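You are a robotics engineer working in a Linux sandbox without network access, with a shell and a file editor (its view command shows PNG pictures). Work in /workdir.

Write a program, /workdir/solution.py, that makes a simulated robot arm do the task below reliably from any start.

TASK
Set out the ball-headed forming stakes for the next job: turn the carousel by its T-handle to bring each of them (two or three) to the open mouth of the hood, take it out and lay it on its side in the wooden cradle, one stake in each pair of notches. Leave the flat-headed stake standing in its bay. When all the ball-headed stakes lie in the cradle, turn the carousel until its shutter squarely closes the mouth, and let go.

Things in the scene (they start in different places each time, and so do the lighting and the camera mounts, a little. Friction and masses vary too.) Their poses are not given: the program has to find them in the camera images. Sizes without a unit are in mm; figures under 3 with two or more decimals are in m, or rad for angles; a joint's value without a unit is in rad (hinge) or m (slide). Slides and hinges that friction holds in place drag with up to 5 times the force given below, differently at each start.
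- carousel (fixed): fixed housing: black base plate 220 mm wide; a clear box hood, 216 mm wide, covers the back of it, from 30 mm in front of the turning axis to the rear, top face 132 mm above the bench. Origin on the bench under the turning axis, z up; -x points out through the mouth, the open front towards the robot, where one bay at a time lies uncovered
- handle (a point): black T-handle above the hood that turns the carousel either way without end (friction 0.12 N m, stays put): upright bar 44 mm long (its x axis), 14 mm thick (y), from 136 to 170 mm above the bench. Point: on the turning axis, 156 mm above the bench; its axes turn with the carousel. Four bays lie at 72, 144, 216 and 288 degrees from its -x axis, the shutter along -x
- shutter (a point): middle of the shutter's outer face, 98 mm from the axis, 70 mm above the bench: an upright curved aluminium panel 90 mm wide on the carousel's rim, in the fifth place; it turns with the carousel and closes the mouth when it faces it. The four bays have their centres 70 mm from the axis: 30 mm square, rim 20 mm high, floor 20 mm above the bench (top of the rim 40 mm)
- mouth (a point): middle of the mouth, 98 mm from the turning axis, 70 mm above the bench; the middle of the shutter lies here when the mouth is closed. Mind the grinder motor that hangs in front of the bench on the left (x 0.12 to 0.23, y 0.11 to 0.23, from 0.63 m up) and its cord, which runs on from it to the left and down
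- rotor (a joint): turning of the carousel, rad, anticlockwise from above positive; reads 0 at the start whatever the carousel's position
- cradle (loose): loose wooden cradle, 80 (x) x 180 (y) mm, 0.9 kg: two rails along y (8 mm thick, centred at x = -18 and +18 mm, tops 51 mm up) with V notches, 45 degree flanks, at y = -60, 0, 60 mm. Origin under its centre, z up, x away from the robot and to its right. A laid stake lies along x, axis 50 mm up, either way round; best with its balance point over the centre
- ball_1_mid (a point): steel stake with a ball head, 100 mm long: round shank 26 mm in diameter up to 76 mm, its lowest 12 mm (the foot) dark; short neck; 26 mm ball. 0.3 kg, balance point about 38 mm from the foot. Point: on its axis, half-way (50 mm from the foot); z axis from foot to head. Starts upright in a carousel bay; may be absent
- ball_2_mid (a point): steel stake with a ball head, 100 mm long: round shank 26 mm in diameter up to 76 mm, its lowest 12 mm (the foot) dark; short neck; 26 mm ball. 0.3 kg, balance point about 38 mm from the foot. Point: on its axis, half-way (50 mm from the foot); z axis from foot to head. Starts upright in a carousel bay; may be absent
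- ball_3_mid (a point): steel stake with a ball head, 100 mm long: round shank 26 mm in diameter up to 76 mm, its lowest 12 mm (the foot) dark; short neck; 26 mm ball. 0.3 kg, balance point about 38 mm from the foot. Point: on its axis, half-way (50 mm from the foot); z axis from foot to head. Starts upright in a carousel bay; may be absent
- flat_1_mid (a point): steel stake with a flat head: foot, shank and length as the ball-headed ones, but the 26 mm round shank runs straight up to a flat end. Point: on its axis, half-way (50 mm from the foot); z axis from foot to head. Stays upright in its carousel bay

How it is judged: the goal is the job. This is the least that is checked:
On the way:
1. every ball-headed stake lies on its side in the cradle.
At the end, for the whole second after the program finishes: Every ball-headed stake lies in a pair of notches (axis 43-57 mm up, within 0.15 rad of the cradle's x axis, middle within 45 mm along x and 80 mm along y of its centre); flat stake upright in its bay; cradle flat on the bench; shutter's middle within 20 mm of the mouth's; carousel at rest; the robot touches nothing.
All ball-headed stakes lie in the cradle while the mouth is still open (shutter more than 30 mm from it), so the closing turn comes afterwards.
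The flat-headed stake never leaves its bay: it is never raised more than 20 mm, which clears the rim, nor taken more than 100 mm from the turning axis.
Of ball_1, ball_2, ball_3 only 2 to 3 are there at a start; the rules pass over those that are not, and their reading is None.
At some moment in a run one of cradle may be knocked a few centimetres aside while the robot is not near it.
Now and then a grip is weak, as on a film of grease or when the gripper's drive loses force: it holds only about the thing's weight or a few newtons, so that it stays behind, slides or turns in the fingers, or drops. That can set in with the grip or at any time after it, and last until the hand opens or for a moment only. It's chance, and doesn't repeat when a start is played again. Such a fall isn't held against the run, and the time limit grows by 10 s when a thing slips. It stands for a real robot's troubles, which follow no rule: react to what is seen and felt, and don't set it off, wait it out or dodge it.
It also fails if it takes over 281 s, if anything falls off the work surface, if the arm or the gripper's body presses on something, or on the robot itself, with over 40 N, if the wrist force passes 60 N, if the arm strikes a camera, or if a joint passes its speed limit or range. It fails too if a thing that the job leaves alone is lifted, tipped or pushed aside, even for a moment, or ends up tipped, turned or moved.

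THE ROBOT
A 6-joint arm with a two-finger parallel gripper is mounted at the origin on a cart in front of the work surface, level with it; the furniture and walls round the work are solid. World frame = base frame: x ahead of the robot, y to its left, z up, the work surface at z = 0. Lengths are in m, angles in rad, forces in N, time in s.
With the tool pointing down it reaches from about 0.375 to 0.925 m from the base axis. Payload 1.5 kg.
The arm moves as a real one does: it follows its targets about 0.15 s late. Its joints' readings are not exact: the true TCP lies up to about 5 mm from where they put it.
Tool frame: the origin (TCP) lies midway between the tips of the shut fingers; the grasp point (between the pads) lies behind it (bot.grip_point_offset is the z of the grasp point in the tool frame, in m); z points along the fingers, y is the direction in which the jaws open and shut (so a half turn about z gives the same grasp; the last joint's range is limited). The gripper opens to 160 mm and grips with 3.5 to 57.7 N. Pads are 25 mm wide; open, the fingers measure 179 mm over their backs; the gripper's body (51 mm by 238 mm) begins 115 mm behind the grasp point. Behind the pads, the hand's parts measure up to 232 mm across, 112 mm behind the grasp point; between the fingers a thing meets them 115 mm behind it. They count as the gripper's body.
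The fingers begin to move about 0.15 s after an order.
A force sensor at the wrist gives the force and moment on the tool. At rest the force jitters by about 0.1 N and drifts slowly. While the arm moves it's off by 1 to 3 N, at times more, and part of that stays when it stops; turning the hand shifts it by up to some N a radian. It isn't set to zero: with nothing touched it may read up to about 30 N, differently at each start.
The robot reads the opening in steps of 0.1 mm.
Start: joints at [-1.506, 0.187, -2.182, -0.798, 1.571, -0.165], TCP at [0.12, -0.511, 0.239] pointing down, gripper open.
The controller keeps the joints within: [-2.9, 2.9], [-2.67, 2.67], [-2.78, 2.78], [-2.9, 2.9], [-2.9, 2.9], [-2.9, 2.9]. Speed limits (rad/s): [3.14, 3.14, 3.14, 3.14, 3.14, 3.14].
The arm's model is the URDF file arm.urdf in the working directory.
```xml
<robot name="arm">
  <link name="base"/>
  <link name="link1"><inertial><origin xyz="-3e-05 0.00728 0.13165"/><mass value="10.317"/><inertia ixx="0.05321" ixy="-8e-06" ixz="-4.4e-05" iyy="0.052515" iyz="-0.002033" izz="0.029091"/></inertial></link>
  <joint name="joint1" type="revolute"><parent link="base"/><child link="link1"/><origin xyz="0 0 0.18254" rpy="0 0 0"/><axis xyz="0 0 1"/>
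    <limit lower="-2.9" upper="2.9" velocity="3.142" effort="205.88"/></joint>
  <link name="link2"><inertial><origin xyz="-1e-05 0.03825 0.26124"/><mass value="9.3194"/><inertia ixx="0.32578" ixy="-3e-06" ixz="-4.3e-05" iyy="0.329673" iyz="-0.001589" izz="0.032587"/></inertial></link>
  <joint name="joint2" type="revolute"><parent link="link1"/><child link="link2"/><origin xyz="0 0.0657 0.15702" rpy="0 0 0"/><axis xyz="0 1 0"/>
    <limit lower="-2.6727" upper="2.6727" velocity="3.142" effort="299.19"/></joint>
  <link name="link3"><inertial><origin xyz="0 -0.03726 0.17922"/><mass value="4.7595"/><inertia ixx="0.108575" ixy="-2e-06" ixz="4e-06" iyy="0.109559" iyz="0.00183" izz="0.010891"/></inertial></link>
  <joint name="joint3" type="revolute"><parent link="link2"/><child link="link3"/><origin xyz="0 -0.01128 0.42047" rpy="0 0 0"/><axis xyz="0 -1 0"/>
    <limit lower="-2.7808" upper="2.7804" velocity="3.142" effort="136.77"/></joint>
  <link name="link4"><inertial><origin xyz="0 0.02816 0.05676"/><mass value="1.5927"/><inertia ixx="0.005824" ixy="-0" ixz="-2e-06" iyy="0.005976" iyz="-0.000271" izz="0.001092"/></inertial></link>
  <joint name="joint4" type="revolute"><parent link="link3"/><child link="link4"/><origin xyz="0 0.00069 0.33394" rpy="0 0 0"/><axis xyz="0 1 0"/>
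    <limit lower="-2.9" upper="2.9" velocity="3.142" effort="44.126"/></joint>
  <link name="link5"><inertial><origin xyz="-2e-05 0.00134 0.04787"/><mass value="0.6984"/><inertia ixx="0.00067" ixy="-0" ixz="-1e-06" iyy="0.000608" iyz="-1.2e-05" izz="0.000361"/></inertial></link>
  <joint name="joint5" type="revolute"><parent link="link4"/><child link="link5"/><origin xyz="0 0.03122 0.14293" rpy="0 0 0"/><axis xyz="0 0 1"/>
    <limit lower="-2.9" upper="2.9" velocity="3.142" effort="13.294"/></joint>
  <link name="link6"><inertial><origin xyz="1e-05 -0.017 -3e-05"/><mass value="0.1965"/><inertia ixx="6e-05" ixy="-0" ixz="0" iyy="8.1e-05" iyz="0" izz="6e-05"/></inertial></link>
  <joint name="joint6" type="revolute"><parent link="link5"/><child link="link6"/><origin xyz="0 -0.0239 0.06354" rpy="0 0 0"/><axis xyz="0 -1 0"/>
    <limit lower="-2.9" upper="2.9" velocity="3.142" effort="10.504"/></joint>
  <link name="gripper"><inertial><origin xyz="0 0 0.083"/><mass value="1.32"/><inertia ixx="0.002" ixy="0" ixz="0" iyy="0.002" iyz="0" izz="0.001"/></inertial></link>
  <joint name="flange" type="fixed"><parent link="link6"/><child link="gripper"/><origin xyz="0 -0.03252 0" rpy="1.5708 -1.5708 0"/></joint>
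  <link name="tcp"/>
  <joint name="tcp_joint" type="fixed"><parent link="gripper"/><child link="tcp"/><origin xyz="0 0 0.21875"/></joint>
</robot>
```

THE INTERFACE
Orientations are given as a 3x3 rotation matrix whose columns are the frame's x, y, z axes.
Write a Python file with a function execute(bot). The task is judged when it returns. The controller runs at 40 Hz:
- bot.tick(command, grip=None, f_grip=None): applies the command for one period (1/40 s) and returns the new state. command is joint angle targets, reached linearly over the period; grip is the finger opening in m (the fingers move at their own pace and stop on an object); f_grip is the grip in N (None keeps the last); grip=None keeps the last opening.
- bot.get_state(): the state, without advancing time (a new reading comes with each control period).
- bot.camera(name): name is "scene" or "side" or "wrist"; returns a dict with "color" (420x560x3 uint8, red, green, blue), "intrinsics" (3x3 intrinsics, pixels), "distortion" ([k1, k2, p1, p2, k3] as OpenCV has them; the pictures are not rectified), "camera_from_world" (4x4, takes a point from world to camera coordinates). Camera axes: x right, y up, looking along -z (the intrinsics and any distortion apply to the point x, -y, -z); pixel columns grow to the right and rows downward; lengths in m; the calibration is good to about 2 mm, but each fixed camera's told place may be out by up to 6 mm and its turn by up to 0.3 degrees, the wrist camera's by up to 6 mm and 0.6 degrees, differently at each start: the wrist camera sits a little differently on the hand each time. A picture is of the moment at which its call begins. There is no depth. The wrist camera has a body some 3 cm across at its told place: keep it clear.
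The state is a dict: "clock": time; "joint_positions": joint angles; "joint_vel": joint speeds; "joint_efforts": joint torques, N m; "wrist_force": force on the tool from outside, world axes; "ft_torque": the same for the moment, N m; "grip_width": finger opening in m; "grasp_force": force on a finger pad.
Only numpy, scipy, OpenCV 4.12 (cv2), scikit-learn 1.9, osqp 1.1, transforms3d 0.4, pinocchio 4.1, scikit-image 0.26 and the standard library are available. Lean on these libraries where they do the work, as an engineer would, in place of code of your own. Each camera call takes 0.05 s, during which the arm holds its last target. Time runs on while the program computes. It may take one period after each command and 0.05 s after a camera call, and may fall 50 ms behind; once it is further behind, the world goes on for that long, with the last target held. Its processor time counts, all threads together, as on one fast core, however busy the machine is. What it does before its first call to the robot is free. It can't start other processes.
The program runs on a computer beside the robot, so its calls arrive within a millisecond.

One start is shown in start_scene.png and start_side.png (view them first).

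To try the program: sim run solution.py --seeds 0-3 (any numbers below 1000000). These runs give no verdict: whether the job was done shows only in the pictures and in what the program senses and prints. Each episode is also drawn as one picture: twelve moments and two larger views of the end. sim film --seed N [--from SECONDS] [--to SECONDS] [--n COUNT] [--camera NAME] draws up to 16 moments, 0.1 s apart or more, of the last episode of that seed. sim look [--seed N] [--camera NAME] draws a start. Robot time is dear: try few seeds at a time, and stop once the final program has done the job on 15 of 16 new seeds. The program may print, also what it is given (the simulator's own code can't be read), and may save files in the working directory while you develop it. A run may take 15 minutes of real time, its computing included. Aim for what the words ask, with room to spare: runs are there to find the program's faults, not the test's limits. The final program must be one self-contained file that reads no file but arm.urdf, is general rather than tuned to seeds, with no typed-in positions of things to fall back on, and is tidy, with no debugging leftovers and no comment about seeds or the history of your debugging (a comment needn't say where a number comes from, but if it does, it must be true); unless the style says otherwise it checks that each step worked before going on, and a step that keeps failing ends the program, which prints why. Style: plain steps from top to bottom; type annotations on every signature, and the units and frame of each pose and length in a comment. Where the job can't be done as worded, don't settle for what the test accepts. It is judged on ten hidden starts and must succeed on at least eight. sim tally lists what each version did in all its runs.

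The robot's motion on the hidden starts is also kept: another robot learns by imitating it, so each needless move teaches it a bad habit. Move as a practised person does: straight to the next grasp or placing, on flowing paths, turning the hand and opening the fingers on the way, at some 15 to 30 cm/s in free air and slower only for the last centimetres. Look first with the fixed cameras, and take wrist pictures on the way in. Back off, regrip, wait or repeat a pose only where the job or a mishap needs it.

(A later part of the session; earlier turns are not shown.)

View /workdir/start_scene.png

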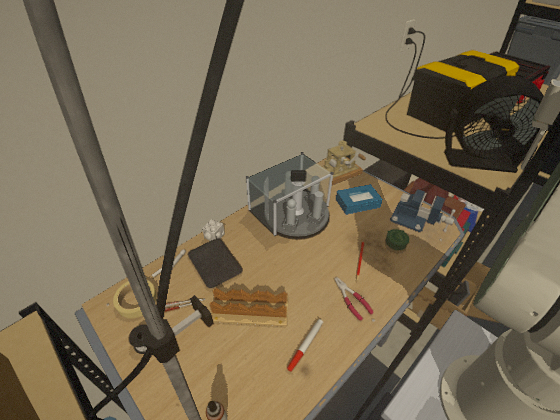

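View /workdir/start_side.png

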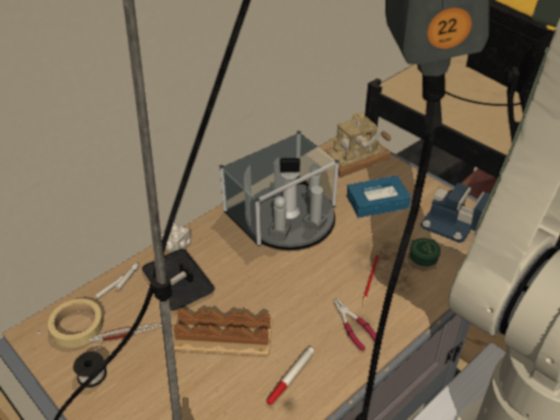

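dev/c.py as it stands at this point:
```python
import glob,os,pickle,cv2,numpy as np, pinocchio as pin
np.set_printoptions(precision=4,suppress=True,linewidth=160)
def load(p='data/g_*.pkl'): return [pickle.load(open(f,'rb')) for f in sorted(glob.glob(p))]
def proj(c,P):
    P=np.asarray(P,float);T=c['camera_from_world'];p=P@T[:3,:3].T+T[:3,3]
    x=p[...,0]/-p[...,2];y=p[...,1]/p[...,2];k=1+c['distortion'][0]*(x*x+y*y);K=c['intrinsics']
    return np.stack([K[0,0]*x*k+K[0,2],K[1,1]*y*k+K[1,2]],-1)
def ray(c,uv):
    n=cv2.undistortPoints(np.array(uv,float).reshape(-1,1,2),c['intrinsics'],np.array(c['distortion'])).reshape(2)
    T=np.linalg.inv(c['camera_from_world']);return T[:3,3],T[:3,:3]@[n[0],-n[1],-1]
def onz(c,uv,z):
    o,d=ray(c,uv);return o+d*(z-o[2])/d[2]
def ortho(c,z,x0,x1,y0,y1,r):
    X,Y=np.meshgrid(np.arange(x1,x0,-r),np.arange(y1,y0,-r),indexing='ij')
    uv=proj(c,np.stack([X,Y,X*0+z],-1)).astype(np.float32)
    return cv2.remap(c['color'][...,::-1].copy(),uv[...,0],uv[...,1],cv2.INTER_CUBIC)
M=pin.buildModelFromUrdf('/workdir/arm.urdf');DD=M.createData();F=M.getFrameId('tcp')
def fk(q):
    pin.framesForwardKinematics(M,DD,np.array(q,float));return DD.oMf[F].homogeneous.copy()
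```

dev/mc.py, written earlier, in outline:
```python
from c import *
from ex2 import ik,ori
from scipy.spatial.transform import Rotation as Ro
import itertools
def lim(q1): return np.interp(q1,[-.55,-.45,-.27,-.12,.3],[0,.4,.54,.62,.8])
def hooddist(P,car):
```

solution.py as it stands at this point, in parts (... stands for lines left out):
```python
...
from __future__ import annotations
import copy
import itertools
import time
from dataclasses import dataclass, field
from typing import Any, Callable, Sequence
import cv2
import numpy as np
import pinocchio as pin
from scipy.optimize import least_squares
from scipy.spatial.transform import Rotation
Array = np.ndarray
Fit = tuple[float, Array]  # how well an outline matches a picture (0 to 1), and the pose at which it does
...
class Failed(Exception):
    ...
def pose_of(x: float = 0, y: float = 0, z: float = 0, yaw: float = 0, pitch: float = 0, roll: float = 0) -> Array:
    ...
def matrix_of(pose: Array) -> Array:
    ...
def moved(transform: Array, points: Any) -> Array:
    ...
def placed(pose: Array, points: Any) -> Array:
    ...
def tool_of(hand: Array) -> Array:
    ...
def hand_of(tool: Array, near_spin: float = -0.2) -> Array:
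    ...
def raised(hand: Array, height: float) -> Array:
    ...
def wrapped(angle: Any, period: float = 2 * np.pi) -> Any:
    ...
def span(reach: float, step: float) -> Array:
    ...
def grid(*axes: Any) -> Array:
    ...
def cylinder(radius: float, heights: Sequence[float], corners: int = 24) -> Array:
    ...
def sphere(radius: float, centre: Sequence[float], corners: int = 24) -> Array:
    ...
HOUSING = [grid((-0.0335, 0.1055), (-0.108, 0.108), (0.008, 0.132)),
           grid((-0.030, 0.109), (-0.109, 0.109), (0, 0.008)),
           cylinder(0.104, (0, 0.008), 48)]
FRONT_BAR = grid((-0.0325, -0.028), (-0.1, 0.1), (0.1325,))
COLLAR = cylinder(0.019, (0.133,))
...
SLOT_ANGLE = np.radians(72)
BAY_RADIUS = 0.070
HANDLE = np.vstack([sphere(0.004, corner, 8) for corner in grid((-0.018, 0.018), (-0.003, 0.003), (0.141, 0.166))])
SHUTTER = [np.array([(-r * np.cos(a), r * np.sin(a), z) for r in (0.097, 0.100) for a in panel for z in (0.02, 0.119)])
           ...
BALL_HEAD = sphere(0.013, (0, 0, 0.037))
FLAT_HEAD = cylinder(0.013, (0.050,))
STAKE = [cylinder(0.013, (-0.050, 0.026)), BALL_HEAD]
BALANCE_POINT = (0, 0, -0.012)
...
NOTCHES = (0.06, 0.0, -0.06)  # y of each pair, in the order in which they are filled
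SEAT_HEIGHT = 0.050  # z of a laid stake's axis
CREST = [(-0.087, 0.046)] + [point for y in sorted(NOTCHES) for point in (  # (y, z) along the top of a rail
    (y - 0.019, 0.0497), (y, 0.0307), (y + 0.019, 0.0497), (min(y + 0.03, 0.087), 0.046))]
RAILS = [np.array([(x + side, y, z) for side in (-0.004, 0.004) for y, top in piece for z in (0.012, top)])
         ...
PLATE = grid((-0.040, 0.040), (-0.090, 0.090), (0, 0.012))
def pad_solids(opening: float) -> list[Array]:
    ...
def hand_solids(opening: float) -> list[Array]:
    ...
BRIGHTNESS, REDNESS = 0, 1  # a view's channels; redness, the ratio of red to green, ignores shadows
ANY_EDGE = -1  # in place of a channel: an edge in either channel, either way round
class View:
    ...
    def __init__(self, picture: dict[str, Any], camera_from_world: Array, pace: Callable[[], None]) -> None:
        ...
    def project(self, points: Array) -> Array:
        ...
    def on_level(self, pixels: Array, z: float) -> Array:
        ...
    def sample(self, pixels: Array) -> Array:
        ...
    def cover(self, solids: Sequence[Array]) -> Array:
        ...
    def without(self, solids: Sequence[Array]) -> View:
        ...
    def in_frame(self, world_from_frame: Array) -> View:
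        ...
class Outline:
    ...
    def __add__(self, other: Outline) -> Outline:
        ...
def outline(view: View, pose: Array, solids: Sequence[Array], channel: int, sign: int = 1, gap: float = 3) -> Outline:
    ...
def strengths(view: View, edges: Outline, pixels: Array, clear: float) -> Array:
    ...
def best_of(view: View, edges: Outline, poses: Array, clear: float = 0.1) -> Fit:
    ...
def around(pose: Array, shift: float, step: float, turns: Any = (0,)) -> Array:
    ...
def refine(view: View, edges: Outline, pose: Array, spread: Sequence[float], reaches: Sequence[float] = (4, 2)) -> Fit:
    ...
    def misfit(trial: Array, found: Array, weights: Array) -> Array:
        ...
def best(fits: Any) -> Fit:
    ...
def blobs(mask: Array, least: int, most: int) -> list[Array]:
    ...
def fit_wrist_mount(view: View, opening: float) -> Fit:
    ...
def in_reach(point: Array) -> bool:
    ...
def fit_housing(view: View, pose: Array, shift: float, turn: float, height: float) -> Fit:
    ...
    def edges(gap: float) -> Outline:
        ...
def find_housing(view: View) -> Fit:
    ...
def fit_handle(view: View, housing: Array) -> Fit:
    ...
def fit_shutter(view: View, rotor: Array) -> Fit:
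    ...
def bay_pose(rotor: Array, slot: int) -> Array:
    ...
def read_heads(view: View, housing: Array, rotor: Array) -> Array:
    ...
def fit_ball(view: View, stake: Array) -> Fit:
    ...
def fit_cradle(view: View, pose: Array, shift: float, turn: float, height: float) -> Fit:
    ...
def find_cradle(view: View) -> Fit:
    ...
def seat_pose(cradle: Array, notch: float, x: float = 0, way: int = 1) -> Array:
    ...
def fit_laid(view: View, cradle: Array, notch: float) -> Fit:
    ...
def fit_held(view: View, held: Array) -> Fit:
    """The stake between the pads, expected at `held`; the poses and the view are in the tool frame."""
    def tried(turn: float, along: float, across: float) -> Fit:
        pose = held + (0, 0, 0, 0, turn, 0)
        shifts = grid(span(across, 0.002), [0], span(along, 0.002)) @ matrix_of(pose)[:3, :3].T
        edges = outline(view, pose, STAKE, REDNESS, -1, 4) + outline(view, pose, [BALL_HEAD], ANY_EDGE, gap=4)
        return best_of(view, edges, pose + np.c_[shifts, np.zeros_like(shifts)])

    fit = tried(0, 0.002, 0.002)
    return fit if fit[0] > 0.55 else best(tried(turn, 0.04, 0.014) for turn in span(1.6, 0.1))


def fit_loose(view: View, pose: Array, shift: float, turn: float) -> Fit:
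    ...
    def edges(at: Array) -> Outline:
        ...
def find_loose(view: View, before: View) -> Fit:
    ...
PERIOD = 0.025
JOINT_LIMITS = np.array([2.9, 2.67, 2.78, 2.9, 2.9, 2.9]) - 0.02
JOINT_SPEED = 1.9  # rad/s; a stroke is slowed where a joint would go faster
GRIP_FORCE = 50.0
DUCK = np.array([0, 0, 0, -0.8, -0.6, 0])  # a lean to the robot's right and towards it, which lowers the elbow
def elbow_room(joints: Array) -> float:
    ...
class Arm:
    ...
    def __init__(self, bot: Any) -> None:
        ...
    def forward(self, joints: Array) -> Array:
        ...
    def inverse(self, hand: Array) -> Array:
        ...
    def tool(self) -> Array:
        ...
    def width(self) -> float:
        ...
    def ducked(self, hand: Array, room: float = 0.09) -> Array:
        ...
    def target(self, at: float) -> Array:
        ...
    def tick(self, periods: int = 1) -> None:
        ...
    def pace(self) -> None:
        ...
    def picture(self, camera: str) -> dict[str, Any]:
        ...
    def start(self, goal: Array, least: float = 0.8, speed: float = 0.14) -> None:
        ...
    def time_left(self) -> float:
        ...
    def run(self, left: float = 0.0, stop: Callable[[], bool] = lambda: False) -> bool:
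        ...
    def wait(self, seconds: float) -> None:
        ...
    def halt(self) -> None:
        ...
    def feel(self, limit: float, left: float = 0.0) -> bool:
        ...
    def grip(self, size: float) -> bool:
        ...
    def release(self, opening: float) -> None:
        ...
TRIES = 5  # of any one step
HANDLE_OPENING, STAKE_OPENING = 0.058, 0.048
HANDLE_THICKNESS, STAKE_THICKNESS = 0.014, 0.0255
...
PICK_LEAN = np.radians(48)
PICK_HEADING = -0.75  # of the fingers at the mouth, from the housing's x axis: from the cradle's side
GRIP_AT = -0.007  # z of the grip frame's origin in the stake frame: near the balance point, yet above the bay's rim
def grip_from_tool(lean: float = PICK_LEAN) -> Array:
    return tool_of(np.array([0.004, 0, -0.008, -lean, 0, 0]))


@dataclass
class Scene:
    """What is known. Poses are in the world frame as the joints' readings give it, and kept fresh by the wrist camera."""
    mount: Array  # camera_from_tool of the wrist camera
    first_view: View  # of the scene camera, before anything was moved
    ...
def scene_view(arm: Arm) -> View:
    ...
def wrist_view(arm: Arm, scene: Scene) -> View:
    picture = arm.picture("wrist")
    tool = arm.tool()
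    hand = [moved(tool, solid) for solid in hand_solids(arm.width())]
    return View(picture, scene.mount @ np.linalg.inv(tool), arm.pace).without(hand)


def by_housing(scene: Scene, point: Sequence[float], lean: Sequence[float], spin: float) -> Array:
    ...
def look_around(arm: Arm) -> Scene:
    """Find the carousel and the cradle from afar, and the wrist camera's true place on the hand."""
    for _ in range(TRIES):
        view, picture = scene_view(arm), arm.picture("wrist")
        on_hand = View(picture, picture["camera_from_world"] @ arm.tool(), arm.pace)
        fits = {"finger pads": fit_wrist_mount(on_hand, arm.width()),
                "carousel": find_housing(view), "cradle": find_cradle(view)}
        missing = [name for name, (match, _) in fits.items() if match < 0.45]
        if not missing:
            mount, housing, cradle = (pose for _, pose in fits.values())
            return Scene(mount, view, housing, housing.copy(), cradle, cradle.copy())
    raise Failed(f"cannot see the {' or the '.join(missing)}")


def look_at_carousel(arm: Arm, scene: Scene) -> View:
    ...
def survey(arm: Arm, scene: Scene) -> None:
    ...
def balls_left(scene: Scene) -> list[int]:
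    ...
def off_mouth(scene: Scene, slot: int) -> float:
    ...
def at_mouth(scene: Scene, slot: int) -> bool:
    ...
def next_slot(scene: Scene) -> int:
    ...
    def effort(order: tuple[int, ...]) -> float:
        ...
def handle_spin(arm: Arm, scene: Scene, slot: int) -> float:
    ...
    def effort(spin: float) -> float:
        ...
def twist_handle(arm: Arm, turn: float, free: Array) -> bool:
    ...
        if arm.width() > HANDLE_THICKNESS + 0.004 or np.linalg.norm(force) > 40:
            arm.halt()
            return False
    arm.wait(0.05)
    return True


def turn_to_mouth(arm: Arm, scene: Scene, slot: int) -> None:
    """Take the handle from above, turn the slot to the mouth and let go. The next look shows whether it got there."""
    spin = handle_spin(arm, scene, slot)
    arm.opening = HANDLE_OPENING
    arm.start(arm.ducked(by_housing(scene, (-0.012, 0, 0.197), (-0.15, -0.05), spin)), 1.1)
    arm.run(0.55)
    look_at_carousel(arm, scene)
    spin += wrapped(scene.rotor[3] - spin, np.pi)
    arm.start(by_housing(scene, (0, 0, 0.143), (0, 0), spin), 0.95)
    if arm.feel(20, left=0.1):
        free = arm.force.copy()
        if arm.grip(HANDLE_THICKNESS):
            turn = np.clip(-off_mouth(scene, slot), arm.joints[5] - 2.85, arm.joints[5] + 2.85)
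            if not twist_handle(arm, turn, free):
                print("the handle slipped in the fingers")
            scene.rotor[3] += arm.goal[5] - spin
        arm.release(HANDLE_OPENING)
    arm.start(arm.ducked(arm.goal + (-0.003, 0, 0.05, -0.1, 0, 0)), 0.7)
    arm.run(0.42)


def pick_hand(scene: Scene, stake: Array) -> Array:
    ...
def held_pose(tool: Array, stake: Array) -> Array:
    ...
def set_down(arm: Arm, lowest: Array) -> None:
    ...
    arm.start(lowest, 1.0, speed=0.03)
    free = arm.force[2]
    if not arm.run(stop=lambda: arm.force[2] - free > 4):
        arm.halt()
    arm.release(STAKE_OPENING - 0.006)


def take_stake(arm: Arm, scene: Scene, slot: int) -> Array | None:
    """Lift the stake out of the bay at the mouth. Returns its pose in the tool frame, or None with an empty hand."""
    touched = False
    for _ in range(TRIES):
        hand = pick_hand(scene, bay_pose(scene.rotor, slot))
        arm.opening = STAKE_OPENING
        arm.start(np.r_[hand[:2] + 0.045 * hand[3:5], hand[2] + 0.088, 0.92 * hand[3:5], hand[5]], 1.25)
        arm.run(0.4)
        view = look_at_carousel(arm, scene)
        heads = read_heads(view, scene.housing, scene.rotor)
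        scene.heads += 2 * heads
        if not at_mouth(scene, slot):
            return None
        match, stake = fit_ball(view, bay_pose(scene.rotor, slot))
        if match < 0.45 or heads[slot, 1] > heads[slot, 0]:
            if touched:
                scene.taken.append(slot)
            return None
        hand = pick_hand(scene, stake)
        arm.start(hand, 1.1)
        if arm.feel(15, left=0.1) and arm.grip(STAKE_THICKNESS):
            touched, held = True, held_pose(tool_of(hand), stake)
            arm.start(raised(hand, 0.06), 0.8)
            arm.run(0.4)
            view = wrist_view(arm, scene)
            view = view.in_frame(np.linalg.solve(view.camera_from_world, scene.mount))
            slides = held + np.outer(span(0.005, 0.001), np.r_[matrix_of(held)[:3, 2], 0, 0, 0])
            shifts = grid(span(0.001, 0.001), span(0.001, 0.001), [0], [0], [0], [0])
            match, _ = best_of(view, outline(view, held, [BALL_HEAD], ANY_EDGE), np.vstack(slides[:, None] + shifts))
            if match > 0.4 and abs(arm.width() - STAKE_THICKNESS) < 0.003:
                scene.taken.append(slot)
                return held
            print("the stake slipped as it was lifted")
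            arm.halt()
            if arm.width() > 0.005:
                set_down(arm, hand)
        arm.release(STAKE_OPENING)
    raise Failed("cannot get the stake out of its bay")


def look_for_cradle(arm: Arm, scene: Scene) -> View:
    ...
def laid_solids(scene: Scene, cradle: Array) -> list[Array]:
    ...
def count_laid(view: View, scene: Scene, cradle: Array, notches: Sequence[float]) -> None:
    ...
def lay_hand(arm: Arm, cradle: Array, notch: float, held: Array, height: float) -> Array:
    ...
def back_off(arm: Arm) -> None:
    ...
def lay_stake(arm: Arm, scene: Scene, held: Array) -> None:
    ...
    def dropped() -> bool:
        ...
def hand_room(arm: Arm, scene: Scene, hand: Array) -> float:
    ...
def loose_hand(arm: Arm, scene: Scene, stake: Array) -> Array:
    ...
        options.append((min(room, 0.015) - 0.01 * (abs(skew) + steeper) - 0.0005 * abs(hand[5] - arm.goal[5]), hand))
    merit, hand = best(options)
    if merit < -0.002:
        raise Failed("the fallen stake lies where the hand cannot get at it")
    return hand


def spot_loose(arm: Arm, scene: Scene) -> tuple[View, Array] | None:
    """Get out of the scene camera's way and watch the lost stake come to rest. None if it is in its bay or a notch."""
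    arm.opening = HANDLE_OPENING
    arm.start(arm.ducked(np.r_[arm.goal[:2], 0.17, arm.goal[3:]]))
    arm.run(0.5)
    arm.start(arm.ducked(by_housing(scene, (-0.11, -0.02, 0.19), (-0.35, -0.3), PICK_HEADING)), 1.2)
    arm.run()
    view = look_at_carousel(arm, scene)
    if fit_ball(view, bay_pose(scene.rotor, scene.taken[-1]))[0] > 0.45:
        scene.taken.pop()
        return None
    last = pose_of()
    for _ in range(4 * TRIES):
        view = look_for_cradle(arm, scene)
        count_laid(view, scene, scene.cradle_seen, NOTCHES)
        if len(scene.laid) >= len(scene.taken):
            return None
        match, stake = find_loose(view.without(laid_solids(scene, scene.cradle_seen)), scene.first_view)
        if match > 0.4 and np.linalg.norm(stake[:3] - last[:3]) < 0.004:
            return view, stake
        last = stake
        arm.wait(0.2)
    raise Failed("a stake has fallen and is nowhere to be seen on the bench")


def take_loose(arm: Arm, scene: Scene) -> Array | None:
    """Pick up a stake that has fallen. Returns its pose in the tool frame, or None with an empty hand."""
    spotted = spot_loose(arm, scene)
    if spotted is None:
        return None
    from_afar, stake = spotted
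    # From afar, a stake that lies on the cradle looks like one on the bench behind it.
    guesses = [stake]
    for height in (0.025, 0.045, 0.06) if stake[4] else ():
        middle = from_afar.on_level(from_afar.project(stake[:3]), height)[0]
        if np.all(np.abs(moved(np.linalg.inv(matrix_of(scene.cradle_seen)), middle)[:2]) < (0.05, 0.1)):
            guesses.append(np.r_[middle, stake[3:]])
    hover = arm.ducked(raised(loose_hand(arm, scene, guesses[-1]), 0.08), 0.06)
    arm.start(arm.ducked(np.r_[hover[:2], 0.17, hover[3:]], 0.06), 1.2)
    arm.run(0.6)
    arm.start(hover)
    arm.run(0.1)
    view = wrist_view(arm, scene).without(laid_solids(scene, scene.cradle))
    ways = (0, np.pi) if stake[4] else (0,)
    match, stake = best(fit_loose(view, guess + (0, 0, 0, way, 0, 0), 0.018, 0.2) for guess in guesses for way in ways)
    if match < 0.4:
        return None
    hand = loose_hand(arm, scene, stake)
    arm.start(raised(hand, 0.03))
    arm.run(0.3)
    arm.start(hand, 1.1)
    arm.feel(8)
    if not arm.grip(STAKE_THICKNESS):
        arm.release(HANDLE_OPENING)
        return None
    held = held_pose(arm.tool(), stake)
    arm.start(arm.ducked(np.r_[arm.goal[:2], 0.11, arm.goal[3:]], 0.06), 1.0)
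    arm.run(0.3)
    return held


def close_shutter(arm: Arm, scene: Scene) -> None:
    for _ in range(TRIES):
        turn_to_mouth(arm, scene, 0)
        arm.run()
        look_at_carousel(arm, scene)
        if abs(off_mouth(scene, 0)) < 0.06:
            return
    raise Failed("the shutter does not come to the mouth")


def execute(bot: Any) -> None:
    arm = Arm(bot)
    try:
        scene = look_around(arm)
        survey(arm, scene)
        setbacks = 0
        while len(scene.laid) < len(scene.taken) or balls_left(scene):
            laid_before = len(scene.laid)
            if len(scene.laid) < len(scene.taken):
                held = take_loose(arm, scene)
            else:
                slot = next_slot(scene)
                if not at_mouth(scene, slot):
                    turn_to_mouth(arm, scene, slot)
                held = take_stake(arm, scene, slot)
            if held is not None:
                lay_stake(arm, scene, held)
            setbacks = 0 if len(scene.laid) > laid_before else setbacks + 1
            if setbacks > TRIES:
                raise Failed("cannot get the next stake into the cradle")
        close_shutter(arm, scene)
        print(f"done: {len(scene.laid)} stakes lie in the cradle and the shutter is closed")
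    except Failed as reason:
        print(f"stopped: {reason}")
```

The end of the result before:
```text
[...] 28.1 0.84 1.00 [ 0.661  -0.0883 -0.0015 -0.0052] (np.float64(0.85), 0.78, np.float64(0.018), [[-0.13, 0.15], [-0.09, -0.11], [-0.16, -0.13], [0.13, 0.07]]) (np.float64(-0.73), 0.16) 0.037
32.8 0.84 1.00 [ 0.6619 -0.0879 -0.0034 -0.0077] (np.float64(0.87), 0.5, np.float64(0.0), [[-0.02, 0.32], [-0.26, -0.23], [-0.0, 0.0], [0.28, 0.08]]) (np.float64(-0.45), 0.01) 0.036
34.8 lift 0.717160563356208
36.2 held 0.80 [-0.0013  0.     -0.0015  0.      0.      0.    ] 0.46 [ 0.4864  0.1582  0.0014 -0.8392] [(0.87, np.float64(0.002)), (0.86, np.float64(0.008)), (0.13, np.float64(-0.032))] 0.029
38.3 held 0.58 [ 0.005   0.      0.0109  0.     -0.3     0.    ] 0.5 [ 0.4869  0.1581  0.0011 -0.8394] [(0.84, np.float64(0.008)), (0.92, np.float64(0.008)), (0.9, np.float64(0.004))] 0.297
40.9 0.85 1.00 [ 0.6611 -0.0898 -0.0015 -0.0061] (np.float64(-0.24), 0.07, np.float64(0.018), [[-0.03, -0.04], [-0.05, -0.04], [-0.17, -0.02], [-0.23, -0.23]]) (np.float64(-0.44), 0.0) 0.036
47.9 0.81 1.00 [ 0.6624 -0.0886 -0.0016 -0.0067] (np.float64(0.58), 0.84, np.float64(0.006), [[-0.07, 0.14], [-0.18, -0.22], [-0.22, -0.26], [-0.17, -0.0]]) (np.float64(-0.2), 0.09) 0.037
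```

```bash
cd /workdir; python - <<'E'
s=open('solution.py').read()
s=s.replace('''    mount: Array  # camera_from_tool of the wrist camera
''','''    told_mount: Array  # camera_from_tool of the wrist camera, as its pictures tell it
    mount: Array  # the same as it truly is
''')
s=s.replace('''    picture = arm.picture("wrist")
    tool = arm.tool()
''','''    picture = arm.picture("wrist")
    tool = np.linalg.solve(picture["camera_from_world"], scene.told_mount)
''')
s=s.replace("return Scene(mount, view,","return Scene(on_hand.camera_from_world, mount, view,")
s=s.replace("fit[0] > 0.55","fit[0] > 0.62").replace("if match < 0.45 or heads","if match < 0.35 or heads").replace("scene.taken[-1]))[0] > 0.45","scene.taken[-1]))[0] > 0.4")
open('solution.py','w').write(s)
E
cat > dev/dry.py <<'E'
# kinematic dry run of the motion with perception replaced by the truth
import sys,io,contextlib; sys.path.insert(0,'/workdir')
from c import *
import solution as S
from mc import hooddist,G
q0=np.array([-1.506, 0.187, -2.19, -0.792, 1.571, -0.165])
body=G([-.0255,.0255],np.linspace(-.119,.119,25),[-.1235,-.15,-.19])
PH=('survey','turn_to_mouth','take_stake','lay_stake','take_loose','execute')
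class Bot:
    def __init__(s):s.q=q0;s.w=.16;s.L=[];s.t=0;s.scene=None;s.g=.16;s.drop=False
    def get_state(s):return dict(clock=s.t,joint_positions=s.q,joint_vel=s.q*0,grip_width=s.w,wrist_force=np.zeros(3),grasp_force=50*(s.g==0))
    def tick(s,q,grip=None,f_grip=None):
        s.q=q;s.t+=.025;f=sys._getframe();names=[];arm=f.f_back.f_locals['self']
        while f:names.append(f.f_code.co_name);f=f.f_back
        ph=[n for n in names if n in PH][0];s.g=grip
        s.w+=np.clip(max(grip,.014 if ph=='turn_to_mouth' else .026)-s.w,-.005,.005)
        if s.drop and ph=='lay_stake' and fk(q)[1,3]>0.02:s.w=0
        if ph=='take_loose':s.drop=False
        s.L.append((q,ph,s.w,s.t,None if s.scene is None else (s.scene.rotor.copy(),list(s.scene.taken)),arm.duck));return s.get_state()
    def camera(s,n):s.t+=.05;return {}
class V:
    camera_from_world=np.eye(4)
    def without(s,*a):return s
    in_frame=without
    def project(s,p):return p
    def on_level(s,p,z):return [np.array([9,9,9.])]
def boxd(p,lo,hi):return np.linalg.norm(np.maximum(0,np.maximum(np.array(lo)-p,p-np.array(hi))),axis=1).min()
def run(seed,loose=False):
    rng=np.random.default_rng(seed)
    car=rng.uniform([.64,-.135,-.25],[.685,-.088,0]);cr=rng.uniform([.465,.15,-.97],[.505,.21,-.73])
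    if seed%2:a=rng.uniform(0,6.28);cr+=[.035*np.cos(a),.035*np.sin(a),rng.uniform(-.15,.15)]
    H=S.pose_of(*car[:2],0,car[2]);C=S.pose_of(*cr[:2],0,cr[2]);ev=np.r_[[[0,0]],np.array([[1,0],[1,0],[0,1],[(-1,1)[seed//2%2],-1.]])[rng.permutation(4)]]
    b=Bot();b.drop=loose;R0=H+[0,0,0,rng.uniform(0,6.28),0,0];b.stake=S.pose_of(*rng.uniform([.4,-.15],[.6,.25]),.013,rng.uniform(0,6.28),np.pi/2)
    while np.hypot(*(b.stake[:2]-car[:2]))<.14:b.stake[0]-=.02
    def around(arm):b.scene=S.Scene(np.eye(4),np.eye(4),V(),H,R0,C,C);return b.scene
    def pic(arm,scene):arm.picture('wrist');arm.wait(.05);return V()
    def count(v,scene,c,ns):scene.laid={n:S.pose_of() for n in ns} if len(ns)==len(set(ns)) and ns is not S.NOTCHES else scene.laid
    S.look_around=around;S.look_at_carousel=S.wrist_view=S.look_for_cradle=pic;S.read_heads=lambda*a:ev*1.;S.fit_shutter=lambda*a:(1,0)
    S.fit_ball=lambda v,s:(0 if sys._getframe(1).f_code.co_name=='spot_loose' else 1,s);S.outline=lambda*a:0;S.best_of=lambda*a:(1,0);S.fit_held=lambda v,h:(1,h);S.fit_cradle=lambda*a:(1,C);S.count_laid=count
    S.find_loose=lambda*a:(1,b.stake);S.fit_loose=lambda*a:(1,b.stake)
    o=io.StringIO()
    with contextlib.redirect_stdout(o):S.execute(b)
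    b.out=o.getvalue()
    if 'done' not in b.out:print(seed,b.L[-1][1],b.L[-1][0],b.stake[:4] if loose else '',b.out.split('\n')[-2])
    R={};Q=np.array([l[0] for l in b.L]);t=np.array([l[3] for l in b.L]);dt=t[4:]-t[:-4];V_=np.abs(Q[4:]-Q[:-4]).max(1)/dt
    for i,(q,ph,w,_,(rot,taken),duck) in enumerate(b.L[:-4]):
        T=fk(q);W=np.array([S.moved(T,[0,0,-.23]),S.moved(T,[0,0,-.28]),DD.oMi[5].translation,DD.oMi[4].translation]);j4=W[3,2]
        v=np.linalg.norm(fk(Q[i+4])[:3,3]-T[:3,3])/dt[i]
        F=S.moved(T,[(x,s*(w/2+y*(.011-.09*z)),z) for x in(-.0125,0,.0125) for s in(-1,1) for y in(0,1) for z in np.linspace(0,-.11,15)])
        ph_=S.moved(np.linalg.inv(S.matrix_of(H)),F);pr=S.moved(np.linalg.inv(S.matrix_of(rot)),F)
        dh=boxd(ph_,(-.034,-.11,0),(.11,.11,.133));opened=w>.041
        dha=boxd(pr,(-.022,-.007,.136),(.022,.007,.17)) if opened else 1
        sh=np.array([(-.0985*np.cos(a),.0985*np.sin(a)) for a in np.linspace(-.455,.455,30)]);dsh=np.hypot(np.linalg.norm(pr[:,None,:2]-sh,axis=2).min(1),np.maximum(0,pr[:,2]-.12)).min()
        dst=min([1]+[np.hypot(np.maximum(0,np.linalg.norm(F[:,:2]-S.bay_pose(rot,k)[:2],axis=1)-.013),np.maximum(0,F[:,2]-.12)).min() for k in range(1,5) if k not in taken and ev[k].max()>0 and opened])
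        r=[S.elbow_room(q),hooddist(S.moved(T,body),car).min(),hooddist(S.moved(T,[[.0656,-.008,-.199]]),car)[0]-.018,hooddist(W,car).min()-.042,j4,(S.JOINT_LIMITS-np.abs(q)).min(),-V_[i],-v,-q[0],-duck,dh,dha,dsh,dst,S.moved(T,body)[:,2].min()]
        R[ph]=np.minimum(R.get(ph,9),r)
    return R,b
if __name__=='__main__':
    A=[run(s,len(sys.argv)>2) for s in range(int(sys.argv[1]))]
    print('  elbow   body    camera  wrist   j4z     limit   -qd     -speed  -q1     -duck   f-hood  f-handl f-shut f-stake bodyz',np.mean([b.t for _,b in A]))
    for ph in PH:
        X=[a[ph] for a,_ in A if ph in a]
        if X:print(ph,'\n',np.percentile(X,[0,10,50],axis=0))
E
python dev/dry.py 30 & python dev/dry.py 30 loose > /tmp/l.txt; wait; cat /tmp/l.txt
```

```text
  elbow   body    camera  wrist   j4z     limit   -qd     -speed  -q1     -duck   f-hood  f-handl f-shut f-stake bodyz 35.48333333333242
survey 
 [[ 0.1646  0.175   0.2434  0.2466  0.386   0.3585 -0.8807 -0.3217  0.6873  0.      0.0587  0.0856  0.0696  0.0796  0.2338]
 [ 0.1669  0.176   0.2439  0.2474  0.3883  0.3841 -0.8398 -0.3191  0.6946 -0.      0.0595  0.0871  0.0739  0.0806  0.2342]
 [ 0.1755  0.1792  0.2457  0.2502  0.3937  0.4331 -0.792  -0.316   0.7282 -0.      0.0627  0.0922  0.1506  0.0842  0.2348]]
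turn_to_mouth 
 [[ 0.0356  0.0614  0.0689  0.1114  0.3648  0.0894 -2.3251 -0.4589  0.2633 -0.0005  0.01    0.0111  0.0465  0.0276  0.1286]
 [ 0.0596  0.0687  0.0705  0.1158  0.371   0.3477 -2.2054 -0.4343  0.2655 -0.      0.01    0.0114  0.0474  0.0276  0.1316]
 [ 0.0673  0.0808  0.0821  0.127   0.3776  0.4149 -1.8982 -0.3861  0.2942 -0.      0.01    0.0145  0.0549  0.0277  0.1389]]
take_stake 
 [[ 0.0698  0.0298  0.1096  0.1081  0.1011  0.14   -1.9398 -0.1726 -0.048   0.      0.0017  0.0095  0.0107  0.0085  0.1187]
 [ 0.0754  0.0307  0.11    0.1089  0.1028  0.2177 -1.901  -0.1726 -0.0329 -0.      0.0029  0.0103  0.0107  0.0085  0.1187]
 [ 0.0857  0.0307  0.11    0.1089  0.1152  0.318  -1.832  -0.1726  0.0215 -0.      0.0032  0.0115  0.0132  0.0085  0.1187]]
lay_stake 
 [[ 0.0209  0.0441  0.0031  0.0399  0.1503  0.0498 -2.3786 -0.3733 -0.0384 -0.0816  0.0091  0.1173  0.0019  0.0997  0.0682]
 [ 0.0305  0.0631  0.0177  0.0551  0.1523  0.1281 -2.3753 -0.3685 -0.0138 -0.0207  0.0103  0.1364  0.0061  0.1221  0.0713]
 [ 0.057   0.0647  0.046   0.0791  0.1644  0.1992 -2.1969 -0.3562  0.0096 -0.      0.0106  0.156   0.02    0.1397  0.0825]]
execute 
 [[ 0.0699  0.1147  0.182   0.1799  0.3924  0.6157 -1.2526 -0.131   0.3032  0.      0.0255  0.0211  0.0845  0.042   0.2688]
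 [ 0.0766  0.115   0.1824  0.1803  0.4     0.6349 -1.1186 -0.131   0.3112 -0.      0.0262  0.0213  0.0847  0.0424  0.2719]
 [ 0.0917  0.1154  0.1828  0.1806  0.41    0.7272 -0.9253 -0.131   0.3315 -0.      0.0274  0.0214  0.0852  0.0495  0.2756]]
0 lay_stake [ 0.0834  0.7415 -1.4707 -0.0597  1.746   0.0531] [0.587  0.1763 0.013  0.0172] stopped: the way on is out of the arm's range or too near the grinder
4 take_loose [ 0.0578  0.7128 -1.65   -0.1632  1.9281  0.3856] [0.5088 0.2109 0.013  2.9965] stopped: the way on is out of the arm's range or too near the grinder
8 take_loose [-0.5404  0.419  -2.4249 -1.4289  2.0064  0.2441] [ 0.4958 -0.0535  0.013   1.6149] stopped: the fallen stake lies where the hand cannot get at it
16 take_loose [-0.5637  0.4307 -2.3726 -1.3776  2.0099  0.2187] [ 0.5205 -0.0761  0.013   4.3685] stopped: the fallen stake lies where the hand cannot get at it
18 take_loose [-0.1657  0.645  -2.7574 -2.2     1.3811 -1.1091] [ 0.4245 -0.0246  0.013   4.6234] stopped: the way on is out of the arm's range or too near the grinder
  elbow   body    camera  wrist   j4z     limit   -qd     -speed  -q1     -duck   f-hood  f-handl f-shut f-stake bodyz 40.84416666666543
survey 
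 [[ 0.1646  0.175   0.2434  0.2466  0.386   0.3585 -0.8807 -0.3217  0.6873  0.      0.0587  0.0856  0.0696  0.0796  0.2338]
 [ 0.1669  0.176   0.2439  0.2474  0.3883  0.3841 -0.8398 -0.3191  0.6946 -0.      0.0595  0.0871  0.0739  0.0806  0.2342]
 [ 0.1755  0.1792  0.2457  0.2502  0.3937  0.4331 -0.792  -0.316   0.7282 -0.      0.0627  0.0922  0.1506  0.0842  0.2348]]
turn_to_mouth 
 [[ 0.0356  0.066   0.0689  0.1114  0.3594  0.0894 -2.3251 -0.4389  0.2629 -0.0005  0.01    0.0111  0.0468  0.0276  0.1312]
 [ 0.0568  0.0689  0.0705  0.1158  0.3702  0.3477 -2.1966 -0.4137  0.265  -0.      0.01    0.0116  0.0481  0.0276  0.1333]
 [ 0.0677  0.0857  0.0889  0.1359  0.3769  0.4149 -1.8811 -0.352   0.2951 -0.      0.01    0.0145  0.0567  0.0277  0.1402]]
take_stake 
 [[ 0.0698  0.0298  0.1096  0.1081  0.1011  0.14   -1.9398 -0.1726 -0.048   0.      0.0017  0.0095  0.0107  0.0085  0.1187]
 [ 0.0754  0.0307  0.11    0.1089  0.1028  0.2177 -1.901  -0.1726 -0.0328 -0.      0.0029  0.0103  0.0107  0.0085  0.1187]
 [ 0.0857  0.0307  0.11    0.1089  0.1152  0.318  -1.8256 -0.1726  0.0215 -0.      0.0032  0.0115  0.0161  0.0085  0.1187]]
lay_stake 
 [[ 0.0251  0.0397  0.0031  0.0399  0.1503  0.0498 -2.3786 -0.3698 -0.3962 -0.1044  0.0091  0.1173  0.0019  0.0997  0.0682]
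 [ 0.031   0.0573  0.0177  0.0551  0.1523  0.0746 -2.3759 -0.3545 -0.3224 -0.0135  0.0103  0.1399  0.0061  0.1253  0.0716]
 [ 0.0545  0.0647  0.0532  0.0835  0.1644  0.1577 -2.1882 -0.327   0.0031 -0.      0.0106  0.1614  0.0222  0.1469  0.0889]]
take_loose 
 [[ 0.0044  0.0192  0.0226  0.061   0.12    0.0084 -2.1056 -0.3369 -0.4195 -1.1118  0.0196  0.0623  0.0337  0.0586  0.0785]
 [ 0.0224  0.0258  0.0635  0.0848  0.1479  0.0342 -1.9015 -0.3303 -0.3564 -0.1444  0.0507  0.0682  0.0518  0.086   0.0837]
 [ 0.0303  0.0834  0.1138  0.1345  0.28    0.1565 -1.6455 -0.3214  0.0596 -0.0556  0.0696  0.0708  0.1546  0.0988  0.0837]]
execute 
 [[ 0.0699  0.1148  0.182   0.1799  0.3927  0.6157 -1.2453 -0.131   0.3032  0.      0.0255  0.0211  0.0845  0.0422  0.2688]
 [ 0.078   0.115   0.1824  0.1803  0.4001  0.6458 -1.117  -0.131   0.3103  0.      0.0263  0.0213  0.0848  0.0425  0.2723]
 [ 0.0922  0.1154  0.1827  0.1806  0.4097  0.7242 -0.9316 -0.131   0.3319  0.      0.0274  0.0214  0.0852  0.0495  0.2756]]
```

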